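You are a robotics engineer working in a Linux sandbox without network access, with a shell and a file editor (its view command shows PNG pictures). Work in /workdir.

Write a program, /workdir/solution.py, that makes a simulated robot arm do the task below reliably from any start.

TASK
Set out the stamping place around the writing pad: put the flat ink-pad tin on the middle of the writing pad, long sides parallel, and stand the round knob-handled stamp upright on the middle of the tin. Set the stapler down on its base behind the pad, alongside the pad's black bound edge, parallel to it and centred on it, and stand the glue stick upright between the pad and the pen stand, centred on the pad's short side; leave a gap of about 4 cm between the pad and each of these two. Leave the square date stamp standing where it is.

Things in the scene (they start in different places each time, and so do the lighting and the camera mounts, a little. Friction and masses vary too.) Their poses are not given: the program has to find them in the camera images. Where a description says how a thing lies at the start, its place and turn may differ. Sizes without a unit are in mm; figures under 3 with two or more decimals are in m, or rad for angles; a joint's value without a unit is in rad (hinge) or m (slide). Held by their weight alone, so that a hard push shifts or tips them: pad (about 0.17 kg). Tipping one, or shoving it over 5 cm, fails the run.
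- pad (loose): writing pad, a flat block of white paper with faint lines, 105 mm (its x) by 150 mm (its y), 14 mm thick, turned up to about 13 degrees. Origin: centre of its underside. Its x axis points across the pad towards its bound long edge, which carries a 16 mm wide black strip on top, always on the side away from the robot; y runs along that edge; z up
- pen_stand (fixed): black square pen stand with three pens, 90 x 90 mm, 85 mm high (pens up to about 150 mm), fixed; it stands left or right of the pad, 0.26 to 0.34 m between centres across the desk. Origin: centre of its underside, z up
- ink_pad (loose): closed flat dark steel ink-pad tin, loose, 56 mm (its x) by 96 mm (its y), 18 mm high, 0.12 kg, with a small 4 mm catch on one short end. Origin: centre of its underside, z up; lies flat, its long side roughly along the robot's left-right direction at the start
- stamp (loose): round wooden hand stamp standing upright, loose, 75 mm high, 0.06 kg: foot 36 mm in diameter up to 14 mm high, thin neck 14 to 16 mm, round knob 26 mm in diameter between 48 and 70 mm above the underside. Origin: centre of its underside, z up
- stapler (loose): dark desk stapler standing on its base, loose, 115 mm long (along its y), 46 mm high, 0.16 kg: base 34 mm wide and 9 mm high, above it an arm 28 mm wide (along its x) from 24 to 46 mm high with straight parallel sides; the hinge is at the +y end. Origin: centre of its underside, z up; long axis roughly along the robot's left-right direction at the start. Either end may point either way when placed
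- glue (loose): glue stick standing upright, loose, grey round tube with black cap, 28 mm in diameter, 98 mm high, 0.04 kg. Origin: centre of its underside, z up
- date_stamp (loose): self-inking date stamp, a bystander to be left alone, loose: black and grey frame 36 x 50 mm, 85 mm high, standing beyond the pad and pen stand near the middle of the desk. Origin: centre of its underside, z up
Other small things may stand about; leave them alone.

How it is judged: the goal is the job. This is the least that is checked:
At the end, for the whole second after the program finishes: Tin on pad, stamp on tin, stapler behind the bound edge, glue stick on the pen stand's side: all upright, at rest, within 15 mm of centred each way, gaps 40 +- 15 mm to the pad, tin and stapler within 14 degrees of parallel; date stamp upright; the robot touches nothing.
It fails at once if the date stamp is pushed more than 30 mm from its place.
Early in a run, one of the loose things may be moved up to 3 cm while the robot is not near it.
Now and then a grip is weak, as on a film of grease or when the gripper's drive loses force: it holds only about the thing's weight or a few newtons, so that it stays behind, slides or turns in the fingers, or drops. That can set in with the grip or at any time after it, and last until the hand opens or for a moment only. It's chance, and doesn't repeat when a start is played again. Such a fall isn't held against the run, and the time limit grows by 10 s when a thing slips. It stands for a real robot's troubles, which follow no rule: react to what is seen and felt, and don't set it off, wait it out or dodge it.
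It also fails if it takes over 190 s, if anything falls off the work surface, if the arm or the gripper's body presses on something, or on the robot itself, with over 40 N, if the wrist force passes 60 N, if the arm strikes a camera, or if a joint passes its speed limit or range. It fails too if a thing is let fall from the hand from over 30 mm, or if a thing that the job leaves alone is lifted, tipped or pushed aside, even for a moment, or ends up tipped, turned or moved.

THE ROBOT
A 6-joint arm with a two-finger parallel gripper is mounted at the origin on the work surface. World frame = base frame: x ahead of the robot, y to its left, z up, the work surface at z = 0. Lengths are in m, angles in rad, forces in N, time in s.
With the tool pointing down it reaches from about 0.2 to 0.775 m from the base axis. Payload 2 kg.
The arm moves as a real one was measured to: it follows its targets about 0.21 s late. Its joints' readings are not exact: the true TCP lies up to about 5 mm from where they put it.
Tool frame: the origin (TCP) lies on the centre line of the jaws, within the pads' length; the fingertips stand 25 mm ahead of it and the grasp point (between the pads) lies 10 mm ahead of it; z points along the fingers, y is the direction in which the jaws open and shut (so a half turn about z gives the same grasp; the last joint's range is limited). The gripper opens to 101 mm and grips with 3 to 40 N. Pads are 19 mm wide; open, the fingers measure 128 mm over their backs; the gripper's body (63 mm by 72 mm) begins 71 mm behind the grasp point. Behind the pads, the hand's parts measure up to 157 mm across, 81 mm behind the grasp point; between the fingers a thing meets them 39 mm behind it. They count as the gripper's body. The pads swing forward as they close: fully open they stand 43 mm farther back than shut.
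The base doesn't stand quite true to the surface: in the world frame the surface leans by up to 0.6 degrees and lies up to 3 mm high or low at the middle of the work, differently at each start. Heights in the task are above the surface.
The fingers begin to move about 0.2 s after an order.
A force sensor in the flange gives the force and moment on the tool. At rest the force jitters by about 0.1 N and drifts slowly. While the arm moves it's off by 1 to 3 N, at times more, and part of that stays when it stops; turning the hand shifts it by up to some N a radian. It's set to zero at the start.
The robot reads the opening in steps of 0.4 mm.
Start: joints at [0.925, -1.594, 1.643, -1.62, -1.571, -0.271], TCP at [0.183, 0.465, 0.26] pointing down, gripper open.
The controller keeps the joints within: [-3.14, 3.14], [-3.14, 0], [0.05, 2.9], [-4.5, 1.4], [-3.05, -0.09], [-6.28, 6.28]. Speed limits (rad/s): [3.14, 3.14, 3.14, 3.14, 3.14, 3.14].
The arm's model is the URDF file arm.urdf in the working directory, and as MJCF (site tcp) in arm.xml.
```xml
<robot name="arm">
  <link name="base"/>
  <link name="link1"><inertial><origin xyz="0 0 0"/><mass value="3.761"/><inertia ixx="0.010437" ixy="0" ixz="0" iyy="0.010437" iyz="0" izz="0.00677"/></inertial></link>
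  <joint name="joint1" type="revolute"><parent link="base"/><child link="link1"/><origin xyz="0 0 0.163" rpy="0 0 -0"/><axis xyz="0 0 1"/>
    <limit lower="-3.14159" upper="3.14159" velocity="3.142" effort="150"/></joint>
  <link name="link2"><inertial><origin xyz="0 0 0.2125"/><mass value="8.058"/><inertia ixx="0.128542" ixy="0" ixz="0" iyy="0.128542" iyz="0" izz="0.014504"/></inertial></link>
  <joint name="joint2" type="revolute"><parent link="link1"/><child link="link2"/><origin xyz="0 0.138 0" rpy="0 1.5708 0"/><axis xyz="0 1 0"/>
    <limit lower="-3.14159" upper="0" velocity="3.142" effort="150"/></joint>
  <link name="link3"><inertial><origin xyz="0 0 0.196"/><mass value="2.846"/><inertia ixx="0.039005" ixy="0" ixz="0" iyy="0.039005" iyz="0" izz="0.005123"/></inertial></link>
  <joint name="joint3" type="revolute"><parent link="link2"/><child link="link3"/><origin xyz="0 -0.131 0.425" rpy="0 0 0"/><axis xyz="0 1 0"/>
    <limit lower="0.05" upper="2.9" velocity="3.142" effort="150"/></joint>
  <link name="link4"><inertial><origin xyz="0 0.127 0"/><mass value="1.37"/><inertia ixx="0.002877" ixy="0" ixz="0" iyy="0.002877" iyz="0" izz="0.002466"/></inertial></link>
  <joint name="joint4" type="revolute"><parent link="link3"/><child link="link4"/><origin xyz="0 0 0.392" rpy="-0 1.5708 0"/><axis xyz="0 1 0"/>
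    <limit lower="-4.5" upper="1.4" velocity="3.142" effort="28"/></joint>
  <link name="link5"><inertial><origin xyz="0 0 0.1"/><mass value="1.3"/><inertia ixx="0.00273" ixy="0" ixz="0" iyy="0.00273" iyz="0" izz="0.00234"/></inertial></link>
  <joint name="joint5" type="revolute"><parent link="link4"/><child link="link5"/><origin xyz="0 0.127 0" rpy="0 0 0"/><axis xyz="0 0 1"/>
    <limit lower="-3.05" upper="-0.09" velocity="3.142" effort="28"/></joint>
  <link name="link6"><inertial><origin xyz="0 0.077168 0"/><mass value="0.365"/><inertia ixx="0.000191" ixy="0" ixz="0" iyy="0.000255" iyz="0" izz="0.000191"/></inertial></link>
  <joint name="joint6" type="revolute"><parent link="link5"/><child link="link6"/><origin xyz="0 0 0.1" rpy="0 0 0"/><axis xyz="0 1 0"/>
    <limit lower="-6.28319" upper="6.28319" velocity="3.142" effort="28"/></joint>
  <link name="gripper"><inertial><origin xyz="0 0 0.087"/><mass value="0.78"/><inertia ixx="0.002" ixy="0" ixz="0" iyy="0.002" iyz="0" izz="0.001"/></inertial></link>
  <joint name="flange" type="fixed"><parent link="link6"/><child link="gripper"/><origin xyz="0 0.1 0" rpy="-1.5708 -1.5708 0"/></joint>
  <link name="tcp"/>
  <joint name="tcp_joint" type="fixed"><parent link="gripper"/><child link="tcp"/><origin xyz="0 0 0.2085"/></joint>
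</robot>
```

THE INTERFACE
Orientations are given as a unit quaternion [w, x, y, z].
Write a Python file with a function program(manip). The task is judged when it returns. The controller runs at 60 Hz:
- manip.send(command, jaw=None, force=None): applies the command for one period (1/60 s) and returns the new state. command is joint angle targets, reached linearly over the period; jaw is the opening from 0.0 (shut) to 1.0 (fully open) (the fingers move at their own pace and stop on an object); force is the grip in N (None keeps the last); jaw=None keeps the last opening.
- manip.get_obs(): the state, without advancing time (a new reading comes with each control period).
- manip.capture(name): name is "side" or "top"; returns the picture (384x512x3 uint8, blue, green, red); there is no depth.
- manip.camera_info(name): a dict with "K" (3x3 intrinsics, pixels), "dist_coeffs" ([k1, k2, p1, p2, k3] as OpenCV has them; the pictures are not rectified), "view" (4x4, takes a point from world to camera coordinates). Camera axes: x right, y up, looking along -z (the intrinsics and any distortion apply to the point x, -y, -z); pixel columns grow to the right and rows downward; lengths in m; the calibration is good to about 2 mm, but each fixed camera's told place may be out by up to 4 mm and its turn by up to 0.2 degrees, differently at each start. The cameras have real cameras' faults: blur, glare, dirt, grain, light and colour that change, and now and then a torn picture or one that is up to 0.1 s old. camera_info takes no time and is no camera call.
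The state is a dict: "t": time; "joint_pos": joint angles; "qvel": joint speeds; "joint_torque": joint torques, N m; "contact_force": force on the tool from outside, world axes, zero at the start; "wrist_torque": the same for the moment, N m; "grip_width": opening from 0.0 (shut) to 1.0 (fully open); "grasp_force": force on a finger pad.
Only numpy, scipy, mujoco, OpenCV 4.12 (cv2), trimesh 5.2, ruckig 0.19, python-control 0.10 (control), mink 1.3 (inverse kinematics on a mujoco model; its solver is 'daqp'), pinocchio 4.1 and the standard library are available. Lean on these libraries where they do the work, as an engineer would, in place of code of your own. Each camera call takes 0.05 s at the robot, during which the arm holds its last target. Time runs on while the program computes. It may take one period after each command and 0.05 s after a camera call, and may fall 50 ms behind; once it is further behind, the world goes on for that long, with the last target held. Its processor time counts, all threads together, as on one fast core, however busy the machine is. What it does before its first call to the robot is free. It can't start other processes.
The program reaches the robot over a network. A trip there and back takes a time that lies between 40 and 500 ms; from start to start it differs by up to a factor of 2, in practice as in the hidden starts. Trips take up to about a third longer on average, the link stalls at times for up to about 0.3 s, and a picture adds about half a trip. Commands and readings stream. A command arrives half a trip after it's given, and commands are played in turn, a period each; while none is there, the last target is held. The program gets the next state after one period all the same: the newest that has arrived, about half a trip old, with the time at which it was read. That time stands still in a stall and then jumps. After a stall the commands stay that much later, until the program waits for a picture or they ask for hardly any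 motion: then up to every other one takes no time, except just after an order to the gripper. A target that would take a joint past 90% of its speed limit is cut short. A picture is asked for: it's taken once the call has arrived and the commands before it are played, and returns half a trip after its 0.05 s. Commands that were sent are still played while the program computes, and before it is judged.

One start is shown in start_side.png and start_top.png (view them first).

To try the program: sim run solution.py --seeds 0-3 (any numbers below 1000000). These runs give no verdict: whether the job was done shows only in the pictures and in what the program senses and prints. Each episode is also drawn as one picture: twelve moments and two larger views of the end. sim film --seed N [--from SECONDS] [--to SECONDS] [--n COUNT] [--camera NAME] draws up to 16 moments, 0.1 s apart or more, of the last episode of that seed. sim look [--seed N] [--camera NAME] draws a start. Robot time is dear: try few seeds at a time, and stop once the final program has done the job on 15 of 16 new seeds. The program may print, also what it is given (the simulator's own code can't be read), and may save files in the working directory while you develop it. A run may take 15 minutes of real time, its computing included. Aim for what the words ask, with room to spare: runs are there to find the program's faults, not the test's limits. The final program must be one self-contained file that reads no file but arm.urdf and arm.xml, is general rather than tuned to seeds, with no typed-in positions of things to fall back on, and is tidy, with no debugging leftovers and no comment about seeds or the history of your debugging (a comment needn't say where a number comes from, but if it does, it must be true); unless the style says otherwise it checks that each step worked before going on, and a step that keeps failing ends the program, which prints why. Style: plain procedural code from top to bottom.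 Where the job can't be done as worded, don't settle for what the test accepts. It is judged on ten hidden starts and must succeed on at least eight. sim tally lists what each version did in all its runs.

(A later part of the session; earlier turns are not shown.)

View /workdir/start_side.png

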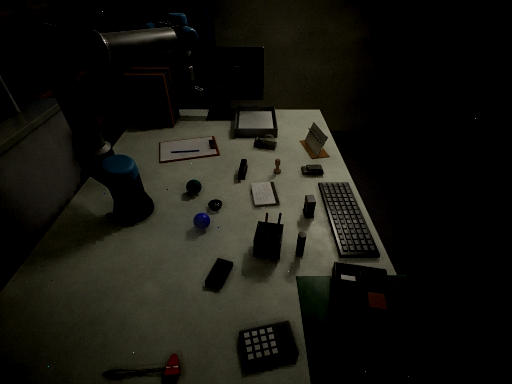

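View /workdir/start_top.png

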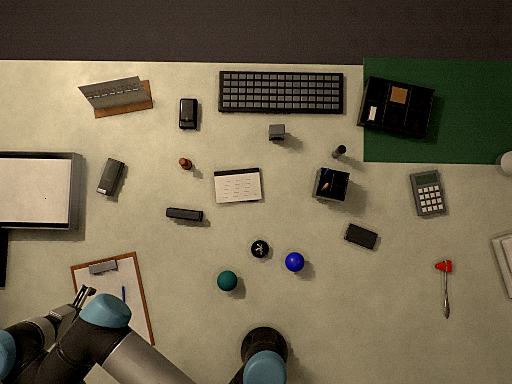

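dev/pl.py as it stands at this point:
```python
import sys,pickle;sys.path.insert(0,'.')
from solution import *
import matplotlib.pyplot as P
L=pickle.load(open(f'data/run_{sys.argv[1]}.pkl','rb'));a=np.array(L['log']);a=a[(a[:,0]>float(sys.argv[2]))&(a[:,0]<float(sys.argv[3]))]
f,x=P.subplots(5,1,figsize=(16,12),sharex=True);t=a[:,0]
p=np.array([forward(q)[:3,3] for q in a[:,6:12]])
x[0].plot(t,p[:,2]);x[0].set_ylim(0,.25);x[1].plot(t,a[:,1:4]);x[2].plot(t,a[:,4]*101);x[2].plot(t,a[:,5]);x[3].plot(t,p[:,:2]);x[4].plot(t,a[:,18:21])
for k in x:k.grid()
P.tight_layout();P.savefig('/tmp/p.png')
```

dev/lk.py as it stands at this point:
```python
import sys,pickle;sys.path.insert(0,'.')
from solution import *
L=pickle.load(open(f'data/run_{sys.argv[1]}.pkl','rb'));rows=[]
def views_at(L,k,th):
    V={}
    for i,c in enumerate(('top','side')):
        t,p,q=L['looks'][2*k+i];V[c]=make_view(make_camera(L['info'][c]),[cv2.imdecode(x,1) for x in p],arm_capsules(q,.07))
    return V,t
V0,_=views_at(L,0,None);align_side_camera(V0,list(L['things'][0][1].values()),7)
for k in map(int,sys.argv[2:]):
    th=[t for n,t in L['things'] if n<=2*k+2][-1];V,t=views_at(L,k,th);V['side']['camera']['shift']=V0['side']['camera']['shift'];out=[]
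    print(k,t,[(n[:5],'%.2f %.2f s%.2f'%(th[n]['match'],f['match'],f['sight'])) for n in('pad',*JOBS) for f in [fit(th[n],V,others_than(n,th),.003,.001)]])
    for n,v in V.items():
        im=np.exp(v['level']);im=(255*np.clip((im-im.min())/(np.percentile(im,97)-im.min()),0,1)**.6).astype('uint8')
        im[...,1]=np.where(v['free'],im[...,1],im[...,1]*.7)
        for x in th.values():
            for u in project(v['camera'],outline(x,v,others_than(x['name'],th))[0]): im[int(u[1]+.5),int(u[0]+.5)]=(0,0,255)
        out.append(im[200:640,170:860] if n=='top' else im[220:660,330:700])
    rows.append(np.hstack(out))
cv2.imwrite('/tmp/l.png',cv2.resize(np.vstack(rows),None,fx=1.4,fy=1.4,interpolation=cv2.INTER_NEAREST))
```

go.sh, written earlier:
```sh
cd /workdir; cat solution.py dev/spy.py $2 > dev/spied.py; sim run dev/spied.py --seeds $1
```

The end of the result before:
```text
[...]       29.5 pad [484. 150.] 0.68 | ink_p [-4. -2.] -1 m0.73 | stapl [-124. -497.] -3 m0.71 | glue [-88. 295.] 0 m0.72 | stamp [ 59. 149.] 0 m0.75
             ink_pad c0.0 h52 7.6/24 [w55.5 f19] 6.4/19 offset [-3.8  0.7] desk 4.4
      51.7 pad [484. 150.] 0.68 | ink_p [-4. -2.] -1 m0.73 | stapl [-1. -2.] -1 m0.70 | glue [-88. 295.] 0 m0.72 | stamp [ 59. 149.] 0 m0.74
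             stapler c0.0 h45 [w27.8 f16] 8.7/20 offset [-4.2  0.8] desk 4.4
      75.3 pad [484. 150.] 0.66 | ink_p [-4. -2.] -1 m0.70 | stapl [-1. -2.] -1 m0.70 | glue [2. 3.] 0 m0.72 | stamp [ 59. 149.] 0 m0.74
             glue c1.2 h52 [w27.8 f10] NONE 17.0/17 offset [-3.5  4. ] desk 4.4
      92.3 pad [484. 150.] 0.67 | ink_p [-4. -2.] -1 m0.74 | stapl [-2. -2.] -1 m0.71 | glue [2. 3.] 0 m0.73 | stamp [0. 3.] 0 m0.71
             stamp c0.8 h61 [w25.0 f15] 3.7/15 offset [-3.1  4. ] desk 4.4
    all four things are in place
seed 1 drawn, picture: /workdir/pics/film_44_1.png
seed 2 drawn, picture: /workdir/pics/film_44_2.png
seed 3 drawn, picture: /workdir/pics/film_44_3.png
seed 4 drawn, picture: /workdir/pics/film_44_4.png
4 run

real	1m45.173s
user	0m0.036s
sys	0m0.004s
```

```bash
cd /workdir; python dev/pl.py 91123 52 76; python dev/lk.py 23820 1 4 6
```

View /tmp/p.png

View /tmp/l.png

```text
1 11.1083 [('pad', '0.58 0.65 s0.72'), ('ink_p', '0.81 0.75 s0.46'), ('stapl', '0.69 0.70 s0.81'), ('glue', '0.73 0.72 s1.00'), ('stamp', '0.64 0.16 s1.00')]
4 46.9083 [('pad', '0.57 0.41 s0.49'), ('ink_p', '0.64 0.49 s0.52'), ('stapl', '0.68 0.69 s1.00'), ('glue', '0.73 0.81 s0.30'), ('stamp', '0.65 0.66 s1.00')]
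6 66.925 [('pad', '0.57 0.57 s1.00'), ('ink_p', '0.58 0.60 s1.00'), ('stapl', '0.69 0.70 s0.38'), ('glue', '0.69 0.70 s1.00'), ('stamp', '0.64 0.63 s1.00')]
```

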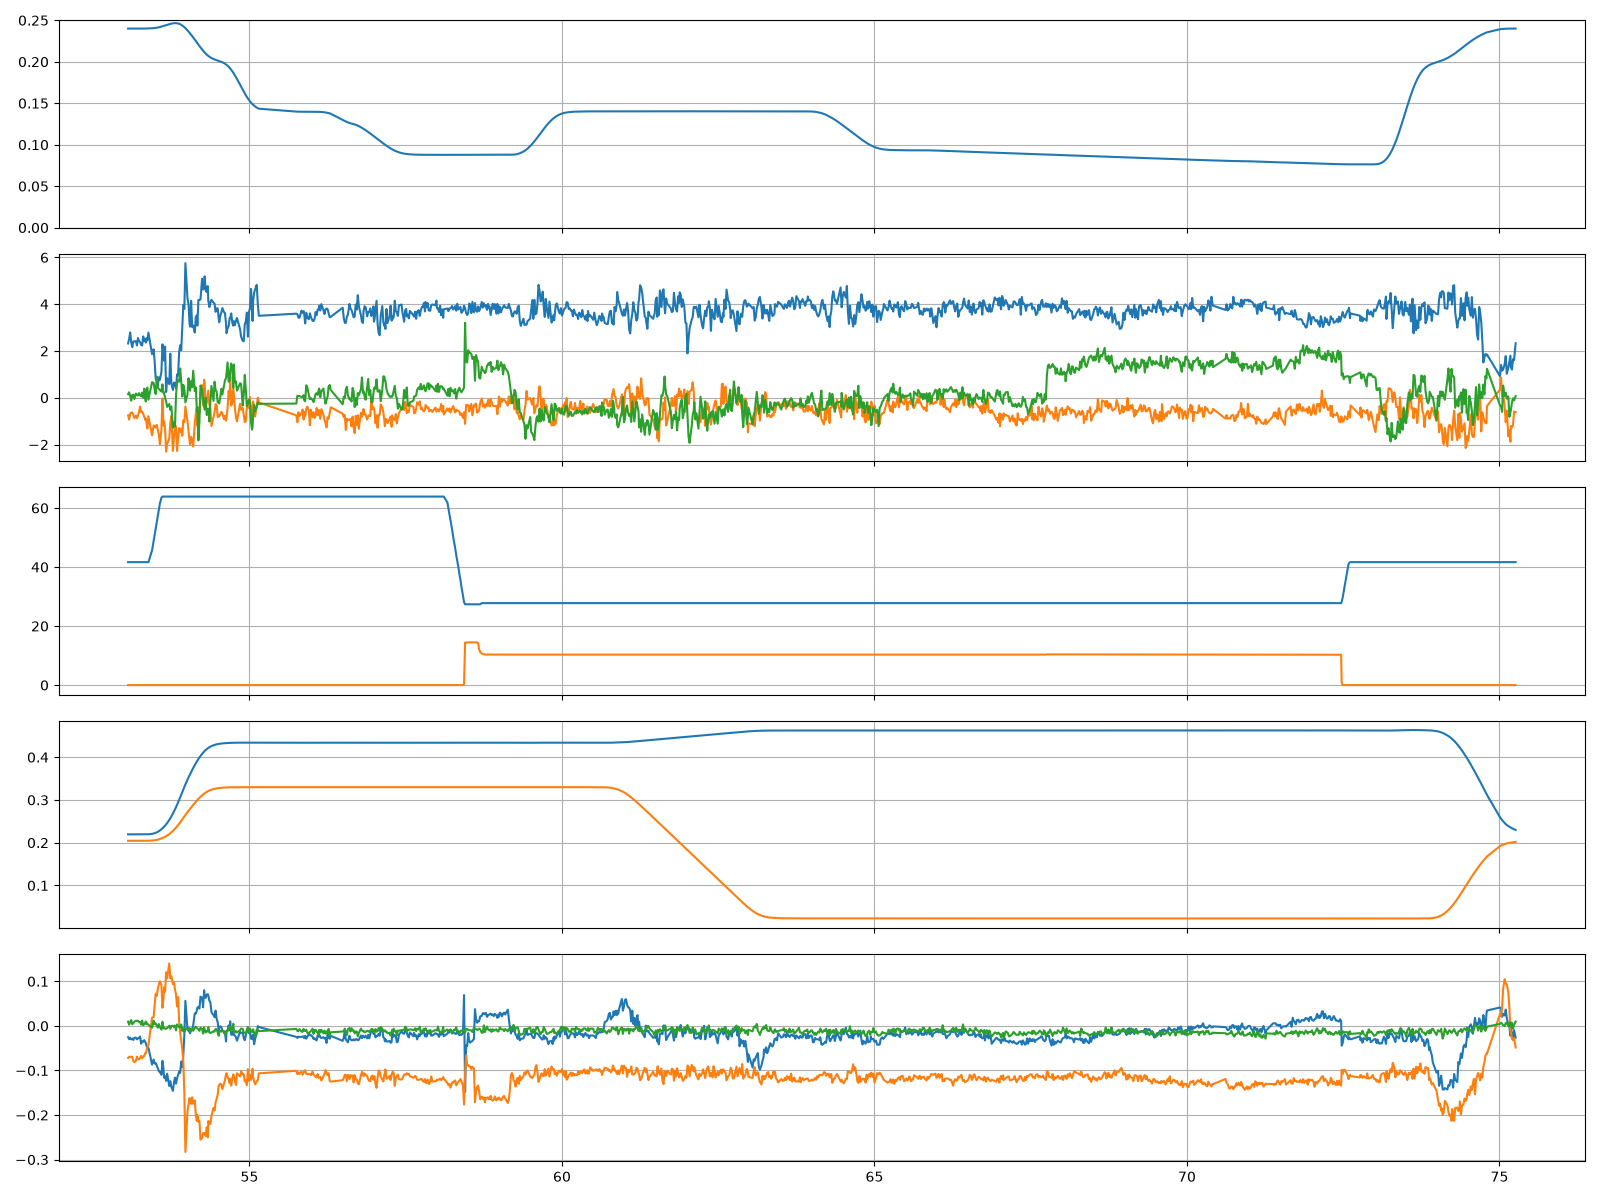

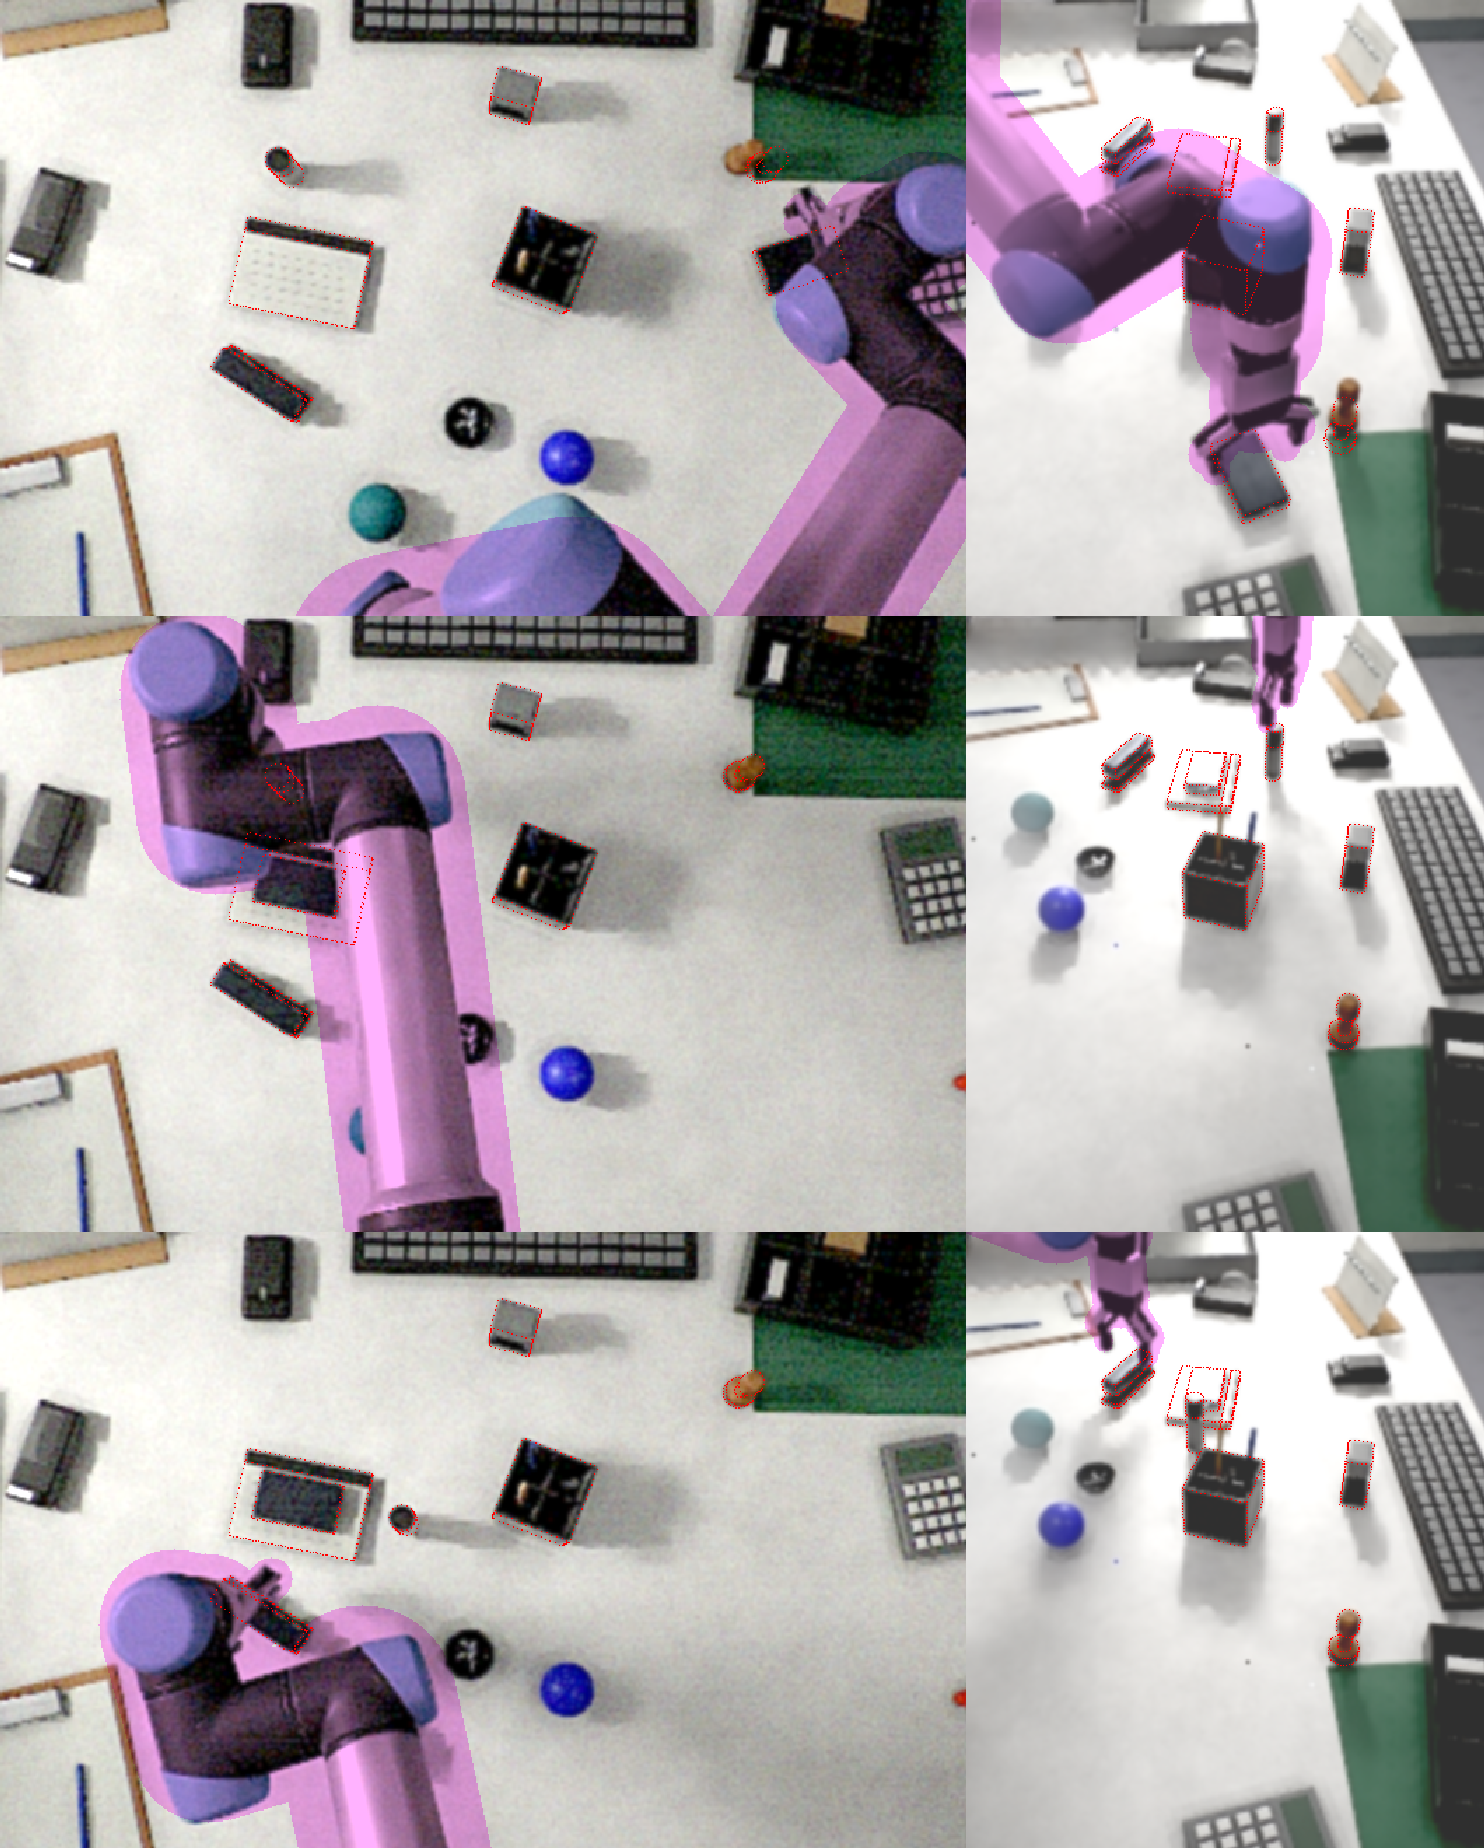

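```bash
cd /workdir; cat > dev/topple.py <<'E'
_cs=carry_and_set_down;_seen=set()
def carry_and_set_down(robot,job,route,higher):
    n=job['name']
    if n not in ROUND or n in _seen: return _cs(robot,job,route,higher)
    _seen.add(n);rng=np.random.default_rng(_R['id']+len(_seen)+7)
    z,bend=route;a,b=at_height(job['pick'],z),at_height(job['entry'],z)
    P=along(a,b,np.linspace(.15,.9,16),bend);rng.shuffle(P)
    def room(p): return -np.sum(job['heights'][tuple(cells(p[:2,3]+offsets(.07,.01)).T[::-1])]>0.02)
    p=max(P,key=room);h=frame(rot('z',rng.uniform(-1.5,1.5))@DOWN,p[:3,3])
    fl=float(job['heights'][tuple(cells(p[:2,3]+offsets(.03,.01)).T[::-1])].max())
    move(robot,tcp_pose(robot,n,raised(a,.06)),.15);move(robot,tcp_pose(robot,n,raised(h,.06)),.25)
    h=at_height(h,GRIP_HEIGHT[n]*.75+.018+fl)@frame(rot('y',rng.choice([-1,1])*.75),[0,0,0])
    move(robot,tcp_pose(robot,n,raised(h,.05)),.2);move(robot,tcp_pose(robot,n,h),.1);settle(robot);set_jaws(robot,.05);hold(robot,.5);print('TOPPLED',n,h[:2,3].round(3))
    return False
E
time bash dev/go.sh 5-8 dev/topple.py
```

```text
seed 5: ran (126.92 s, 8.59 s of it while the program computed)
  peaks (forces smoothed over 0.04 s; joint_speed as a share of its limit): {'wrist_N': 15.5, 'joint_speed': 0.54}
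  printed:
    id 65908
       0.1 pad [ 447. -108.] 0.69 | ink_p [ 200. -225.] 11 m0.64 | stapl [-223.  404.] -9 m0.68 | glue [  -2. -431.] 0 m0.74 | stamp [-85. 726.] 0 m0.69
      10.8 look 1 ink_pad m0.60 s0.48
    something may have moved; looking again before gripping the ink_pad
      14.1 pad [ 446. -108.] 0.67 | ink_p [ 201. -224.] 11 m0.62 | stapl [-223.  404.] -9 m0.70 | glue [  -1. -431.] 0 m0.73 | stamp [-64. 713.] 0 m0.68
      37.9 pad [ 446. -108.] 0.69 | ink_p [-1. -1.] 0 m0.84 | stapl [-223.  404.] -9 m0.69 | glue [  -1. -431.] 0 m0.73 | stamp [138. 491.] 0 m0.68
             ink_pad c0.8 h52 14.6/24 [w55.5 f19] 3.6/17 offset [-1.2 -0. ] desk -2.6
      60.6 pad [ 446. -108.] 0.69 | ink_p [-1. -1.] 0 m0.84 | stapl [-1.  1.] -1 m0.75 | glue [  -1. -431.] 0 m0.73 | stamp [138. 491.] 0 m0.68
             stapler c0.0 h52 [w27.8 f16] 9.9/19 offset [-1.9  0.1] desk -2.6
    TOPPLED glue [ 0.425 -0.323]
    the glue slipped out of the hand
      77.3 pad [ 446. -108.] 0.69 | ink_p [-1. -1.] 0 m0.85 | stapl [-1.  1.] -1 m0.75 | glue(LYING) [  -6. -334.] 0 m0.64 | stamp [138. 491.] 0 m0.68
    TOPPLED stamp [0.518 0.056]
    the stamp slipped out of the hand
      95.9 pad [ 447. -108.] 0.69 | ink_p [-2. -1.] 0 m0.85 | stapl [-2.  1.] 0 m0.75 | glue(LYING) [  -7. -334.] 0 m0.67 | stamp(LYING) [ 28. 188.] 0 m0.61
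     123.6 pad [ 446. -108.] 0.70 | ink_p [-1. -1.] 0 m0.85 | stapl [-1.  1.] 0 m0.75 | glue [-0.  1.] 0 m0.79 | stamp(LYING) [ 28. 188.] 0 m0.61
             glue c1.2 h78 8.9/16 [w27.4 f15] 8.4/31 offset [-1.9  0.1] desk -2.6
    stopped: no room, reach or tries left for: stamp
seed 6: ran (164.42 s, 9.74 s of it while the program computed)
  peaks (forces smoothed over 0.04 s; joint_speed as a share of its limit): {'wrist_N': 13.53, 'joint_speed': 0.44}
  printed:
    id 58669
       0.2 pad [505. 149.] 0.60 | ink_p [-124.  156.] -3 m0.75 | stapl [  40. -459.] 9 m0.68 | glue [ 59. 354.] 0 m0.69 | stamp [  65. -637.] 0 m0.76
      29.2 pad [505. 149.] 0.67 | ink_p [-3.  0.] 0 m0.79 | stapl [  41. -459.] 9 m0.64 | glue [ 59. 354.] 0 m0.70 | stamp [ -57. -482.] 0 m0.76
             ink_pad c0.0 h52 7.2/24 [w55.5 f17] 5.4/15 offset [-2.8  0.2] desk 4.8
      51.3 pad [505. 149.] 0.67 | ink_p [-3.  2.] 0 m0.80 | stapl [-1. -1.] -1 m0.76 | glue [ 59. 355.] 0 m0.69 | stamp [ -56. -483.] 0 m0.76
             stapler c0.0 h105 [w27.8 f16] 5.8/19 offset [-3.3  0.1] desk 4.8
    TOPPLED glue [0.561 0.301]
    the glue slipped out of the hand
      68.3 pad [505. 149.] 0.67 | ink_p [-3.  2.] 0 m0.79 | stapl [-1. -2.] -1 m0.76 | glue(LYING) [ 46. 291.] 0 m0.71 | stamp [ -57. -483.] 0 m0.77
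    TOPPLED stamp [0.456 0.007]
    the stamp slipped out of the hand
      87.1 pad [505. 149.] 0.67 | ink_p [-3.  2.] -1 m0.80 | stapl [-1. -4.] -2 m0.77 | glue(LYING) [ 48. 291.] 0 m0.74 | stamp(LYING) [ -48. -117.] 0 m0.61
     117.0 pad [505. 149.] 0.65 | ink_p [-3.  2.] -1 m0.80 | stapl [-1. -4.] -2 m0.77 | glue [1. 1.] 0 m0.77 | stamp(LYING) [ -48. -117.] 0 m0.60
             glue c1.0 h113 10.7/16 [w27.4 f15] 9.8/31 offset [-3.3  0.1] desk 4.8
     144.3 pad [505. 149.] 0.66 | ink_p [-3.  2.] 0 m0.79 | stapl [-1. -3.] -1 m0.77 | glue [4. 1.] 0 m0.78 | stamp [-0.  7.] 0 m0.68
             stamp c4.5 h108 3.7/16 [w24.6 f16] 17.5/30 offset [-3.3  0.1] desk 4.8
     161.0 pad [505. 149.] 0.66 | ink_p [-2.  2.] 1 m0.78 | stapl [-1. -3.] -1 m0.77 | glue [4. 1.] 0 m0.78 | stamp [0. 0.] 0 m0.71
             stamp c1.4 h45 [w25.0 f15] 2.6/12 offset [-3.3  0.3] desk 4.8
    all four things are in place
seed 7: ran (150.87 s, 9.11 s of it while the program computed)
  peaks (forces smoothed over 0.04 s; joint_speed as a share of its limit): {'wrist_N': 14.13, 'joint_speed': 0.45}
  printed:
    id 97171
       0.2 pad [ 418. -249.] 0.69 | ink_p [ 12. 534.] -18 m0.56 | stapl [ 52. -57.] 6 m0.79 | glue [  -7. -313.] 0 m0.82 | stamp [-125.  -38.] 0 m0.71
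       9.6 look 1 ink_pad m0.35 s0.30
    something may have moved; looking again before gripping the ink_pad
      12.6 pad [ 418. -249.] 0.68 | ink_p [ 13. 532.] -19 m0.56 | stapl [ 52. -57.] 6 m0.79 | glue [  15. -302.] 0 m0.82 | stamp [-125.  -36.] 0 m0.71
      37.2 pad [ 418. -249.] 0.66 | ink_p [0. 3.] 1 m0.79 | stapl [ 52. -57.] 6 m0.79 | glue [  15. -302.] 0 m0.82 | stamp [-113.  493.] 0 m0.68
             ink_pad c0.1 h52 7.1/24 [w55.5 f18] 11.7/21 offset [-0.3  1. ] desk 4.9
      53.8 pad [ 418. -249.] 0.66 | ink_p [0. 3.] 1 m0.79 | stapl [ 0. -1.] 1 m0.77 | glue [  15. -302.] 0 m0.83 | stamp [-113.  493.] 0 m0.68
             stapler c0.0 h45 [w27.4 f16] 3.3/13 offset [-0.3  0.9] desk 4.9
    TOPPLED glue [ 0.414 -0.377]
    the glue slipped out of the hand
      69.7 pad [ 418. -249.] 0.66 | ink_p [0. 3.] 1 m0.79 | stapl [ 0. -1.] 1 m0.77 | glue(LYING) [   9. -252.] 0 m0.67 | stamp [-113.  493.] 0 m0.68
    TOPPLED stamp [0.474 0.205]
    the stamp slipped out of the hand
      86.7 pad [ 418. -249.] 0.66 | ink_p [0. 3.] 1 m0.80 | stapl [ 0. -1.] 1 m0.77 | glue(LYING) [   9. -252.] 0 m0.68 | stamp(LYING) [-33. 461.] 0 m0.55
    the grip on the glue is weak
     118.8 pad [ 418. -249.] 0.66 | ink_p [0. 3.] 1 m0.78 | stapl [ 0. -1.] 1 m0.77 | glue [0. 0.] 0 m0.74 | stamp(LYING) [-34. 462.] 0 m0.56
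             glue c1.6 h78 14.3/16 [w27.4 f15] 8.7/35 offset [-0.3  0.9] desk 4.9
     147.6 pad [ 418. -249.] 0.65 | ink_p [0. 3.] 1 m0.80 | stapl [ 0. -1.] 1 m0.77 | glue [0. 0.] 0 m0.75 | stamp [-0.  1.] 0 m0.73
             stamp c1.6 h93 8.8/16 [w24.6 f17] 13.6/32 offset [-0.3  0.9] desk 4.9
    all four things are in place
seed 8: ran (146.85 s, 9.44 s of it while the program computed)
  peaks (forces smoothed over 0.04 s; joint_speed as a share of its limit): {'wrist_N': 12.76, 'joint_speed': 0.44}
  printed:
    id 1695
       0.2 pad [543.  88.] 0.69 | ink_p [ -3. 249.] -39 m0.68 | stapl [ 32. 154.] -7 m0.79 | glue [  66. -258.] 0 m0.68 | stamp [-278. -660.] 0 m0.81
       9.7 look 1 ink_pad m0.36 s0.30
    something may have moved; looking again before gripping the ink_pad
      12.9 pad [543.  88.] 0.69 | ink_p [ 14. 251.] -38 m0.75 | stapl [ 32. 154.] -7 m0.79 | glue [  66. -258.] 0 m0.68 | stamp [-296. -662.] 0 m0.80
      35.6 pad [543.  88.] 0.70 | ink_p [-2.  0.] 0 m0.75 | stapl [ 32. 154.] -7 m0.80 | glue [  66. -258.] 0 m0.69 | stamp [-280. -411.] 0 m0.80
             ink_pad c0.3 h52 11.2/24 [w55.5 f19] 4.7/16 offset [-1.4 -0.9] desk 0.8
    TOPPLED glue [ 0.593 -0.065]
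    the glue slipped out of the hand
      53.0 pad [543.  88.] 0.71 | ink_p [-2.  0.] 0 m0.75 | stapl [ 32. 154.] -7 m0.80 | glue(LYING) [ 39. -21.] 0 m0.53 | stamp [-280. -411.] 0 m0.80
    TOPPLED stamp [ 0.424 -0.132]
    the stamp slipped out of the hand
      70.4 pad [543.  88.] 0.70 | ink_p [-2.  0.] 0 m0.75 | stapl [ 32. 154.] -7 m0.79 | glue(LYING) [ 39. -20.] 0 m0.63 | stamp(LYING) [-137. -238.] 0 m0.71
      98.4 pad [543.  88.] 0.70 | ink_p [-2.  0.] 0 m0.75 | stapl [ 32. 154.] -7 m0.79 | glue [0. 1.] 0 m0.67 | stamp(LYING) [-137. -238.] 0 m0.71
             glue c2.8 h79 8.7/16 [w27.4 f14] 12.1/26 offset [-1.4 -0.9] desk 0.8
     124.5 pad [543.  88.] 0.68 | ink_p [-2.  0.] -1 m0.74 | stapl [ 32. 154.] -7 m0.79 | glue [0. 1.] 0 m0.64 | stamp [-3.  2.] 0 m0.74
             stamp c1.1 h95 8.9/16 [w25.0 f16] 10.5/30 offset [-1.4 -0.9] desk 0.8
     143.6 pad [543.  88.] 0.68 | ink_p [-2.  0.] -1 m0.74 | stapl [ 1. -1.] -1 m0.79 | glue [-1.  1.] 0 m0.64 | stamp [-3.  2.] 0 m0.74
             stapler c12.2 h90 [w27.8 f16] 4.0/15 offset [-1.  -0.7] desk 0.8
    all four things are in place
seed 5 drawn, picture: /workdir/pics/film_48_5.png
seed 6 drawn, picture: /workdir/pics/film_48_6.png
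seed 7 drawn, picture: /workdir/pics/film_48_7.png
seed 8 drawn, picture: /workdir/pics/film_48_8.png
4 run

real	3m22.873s
user	0m0.038s
sys	0m0.006s
```

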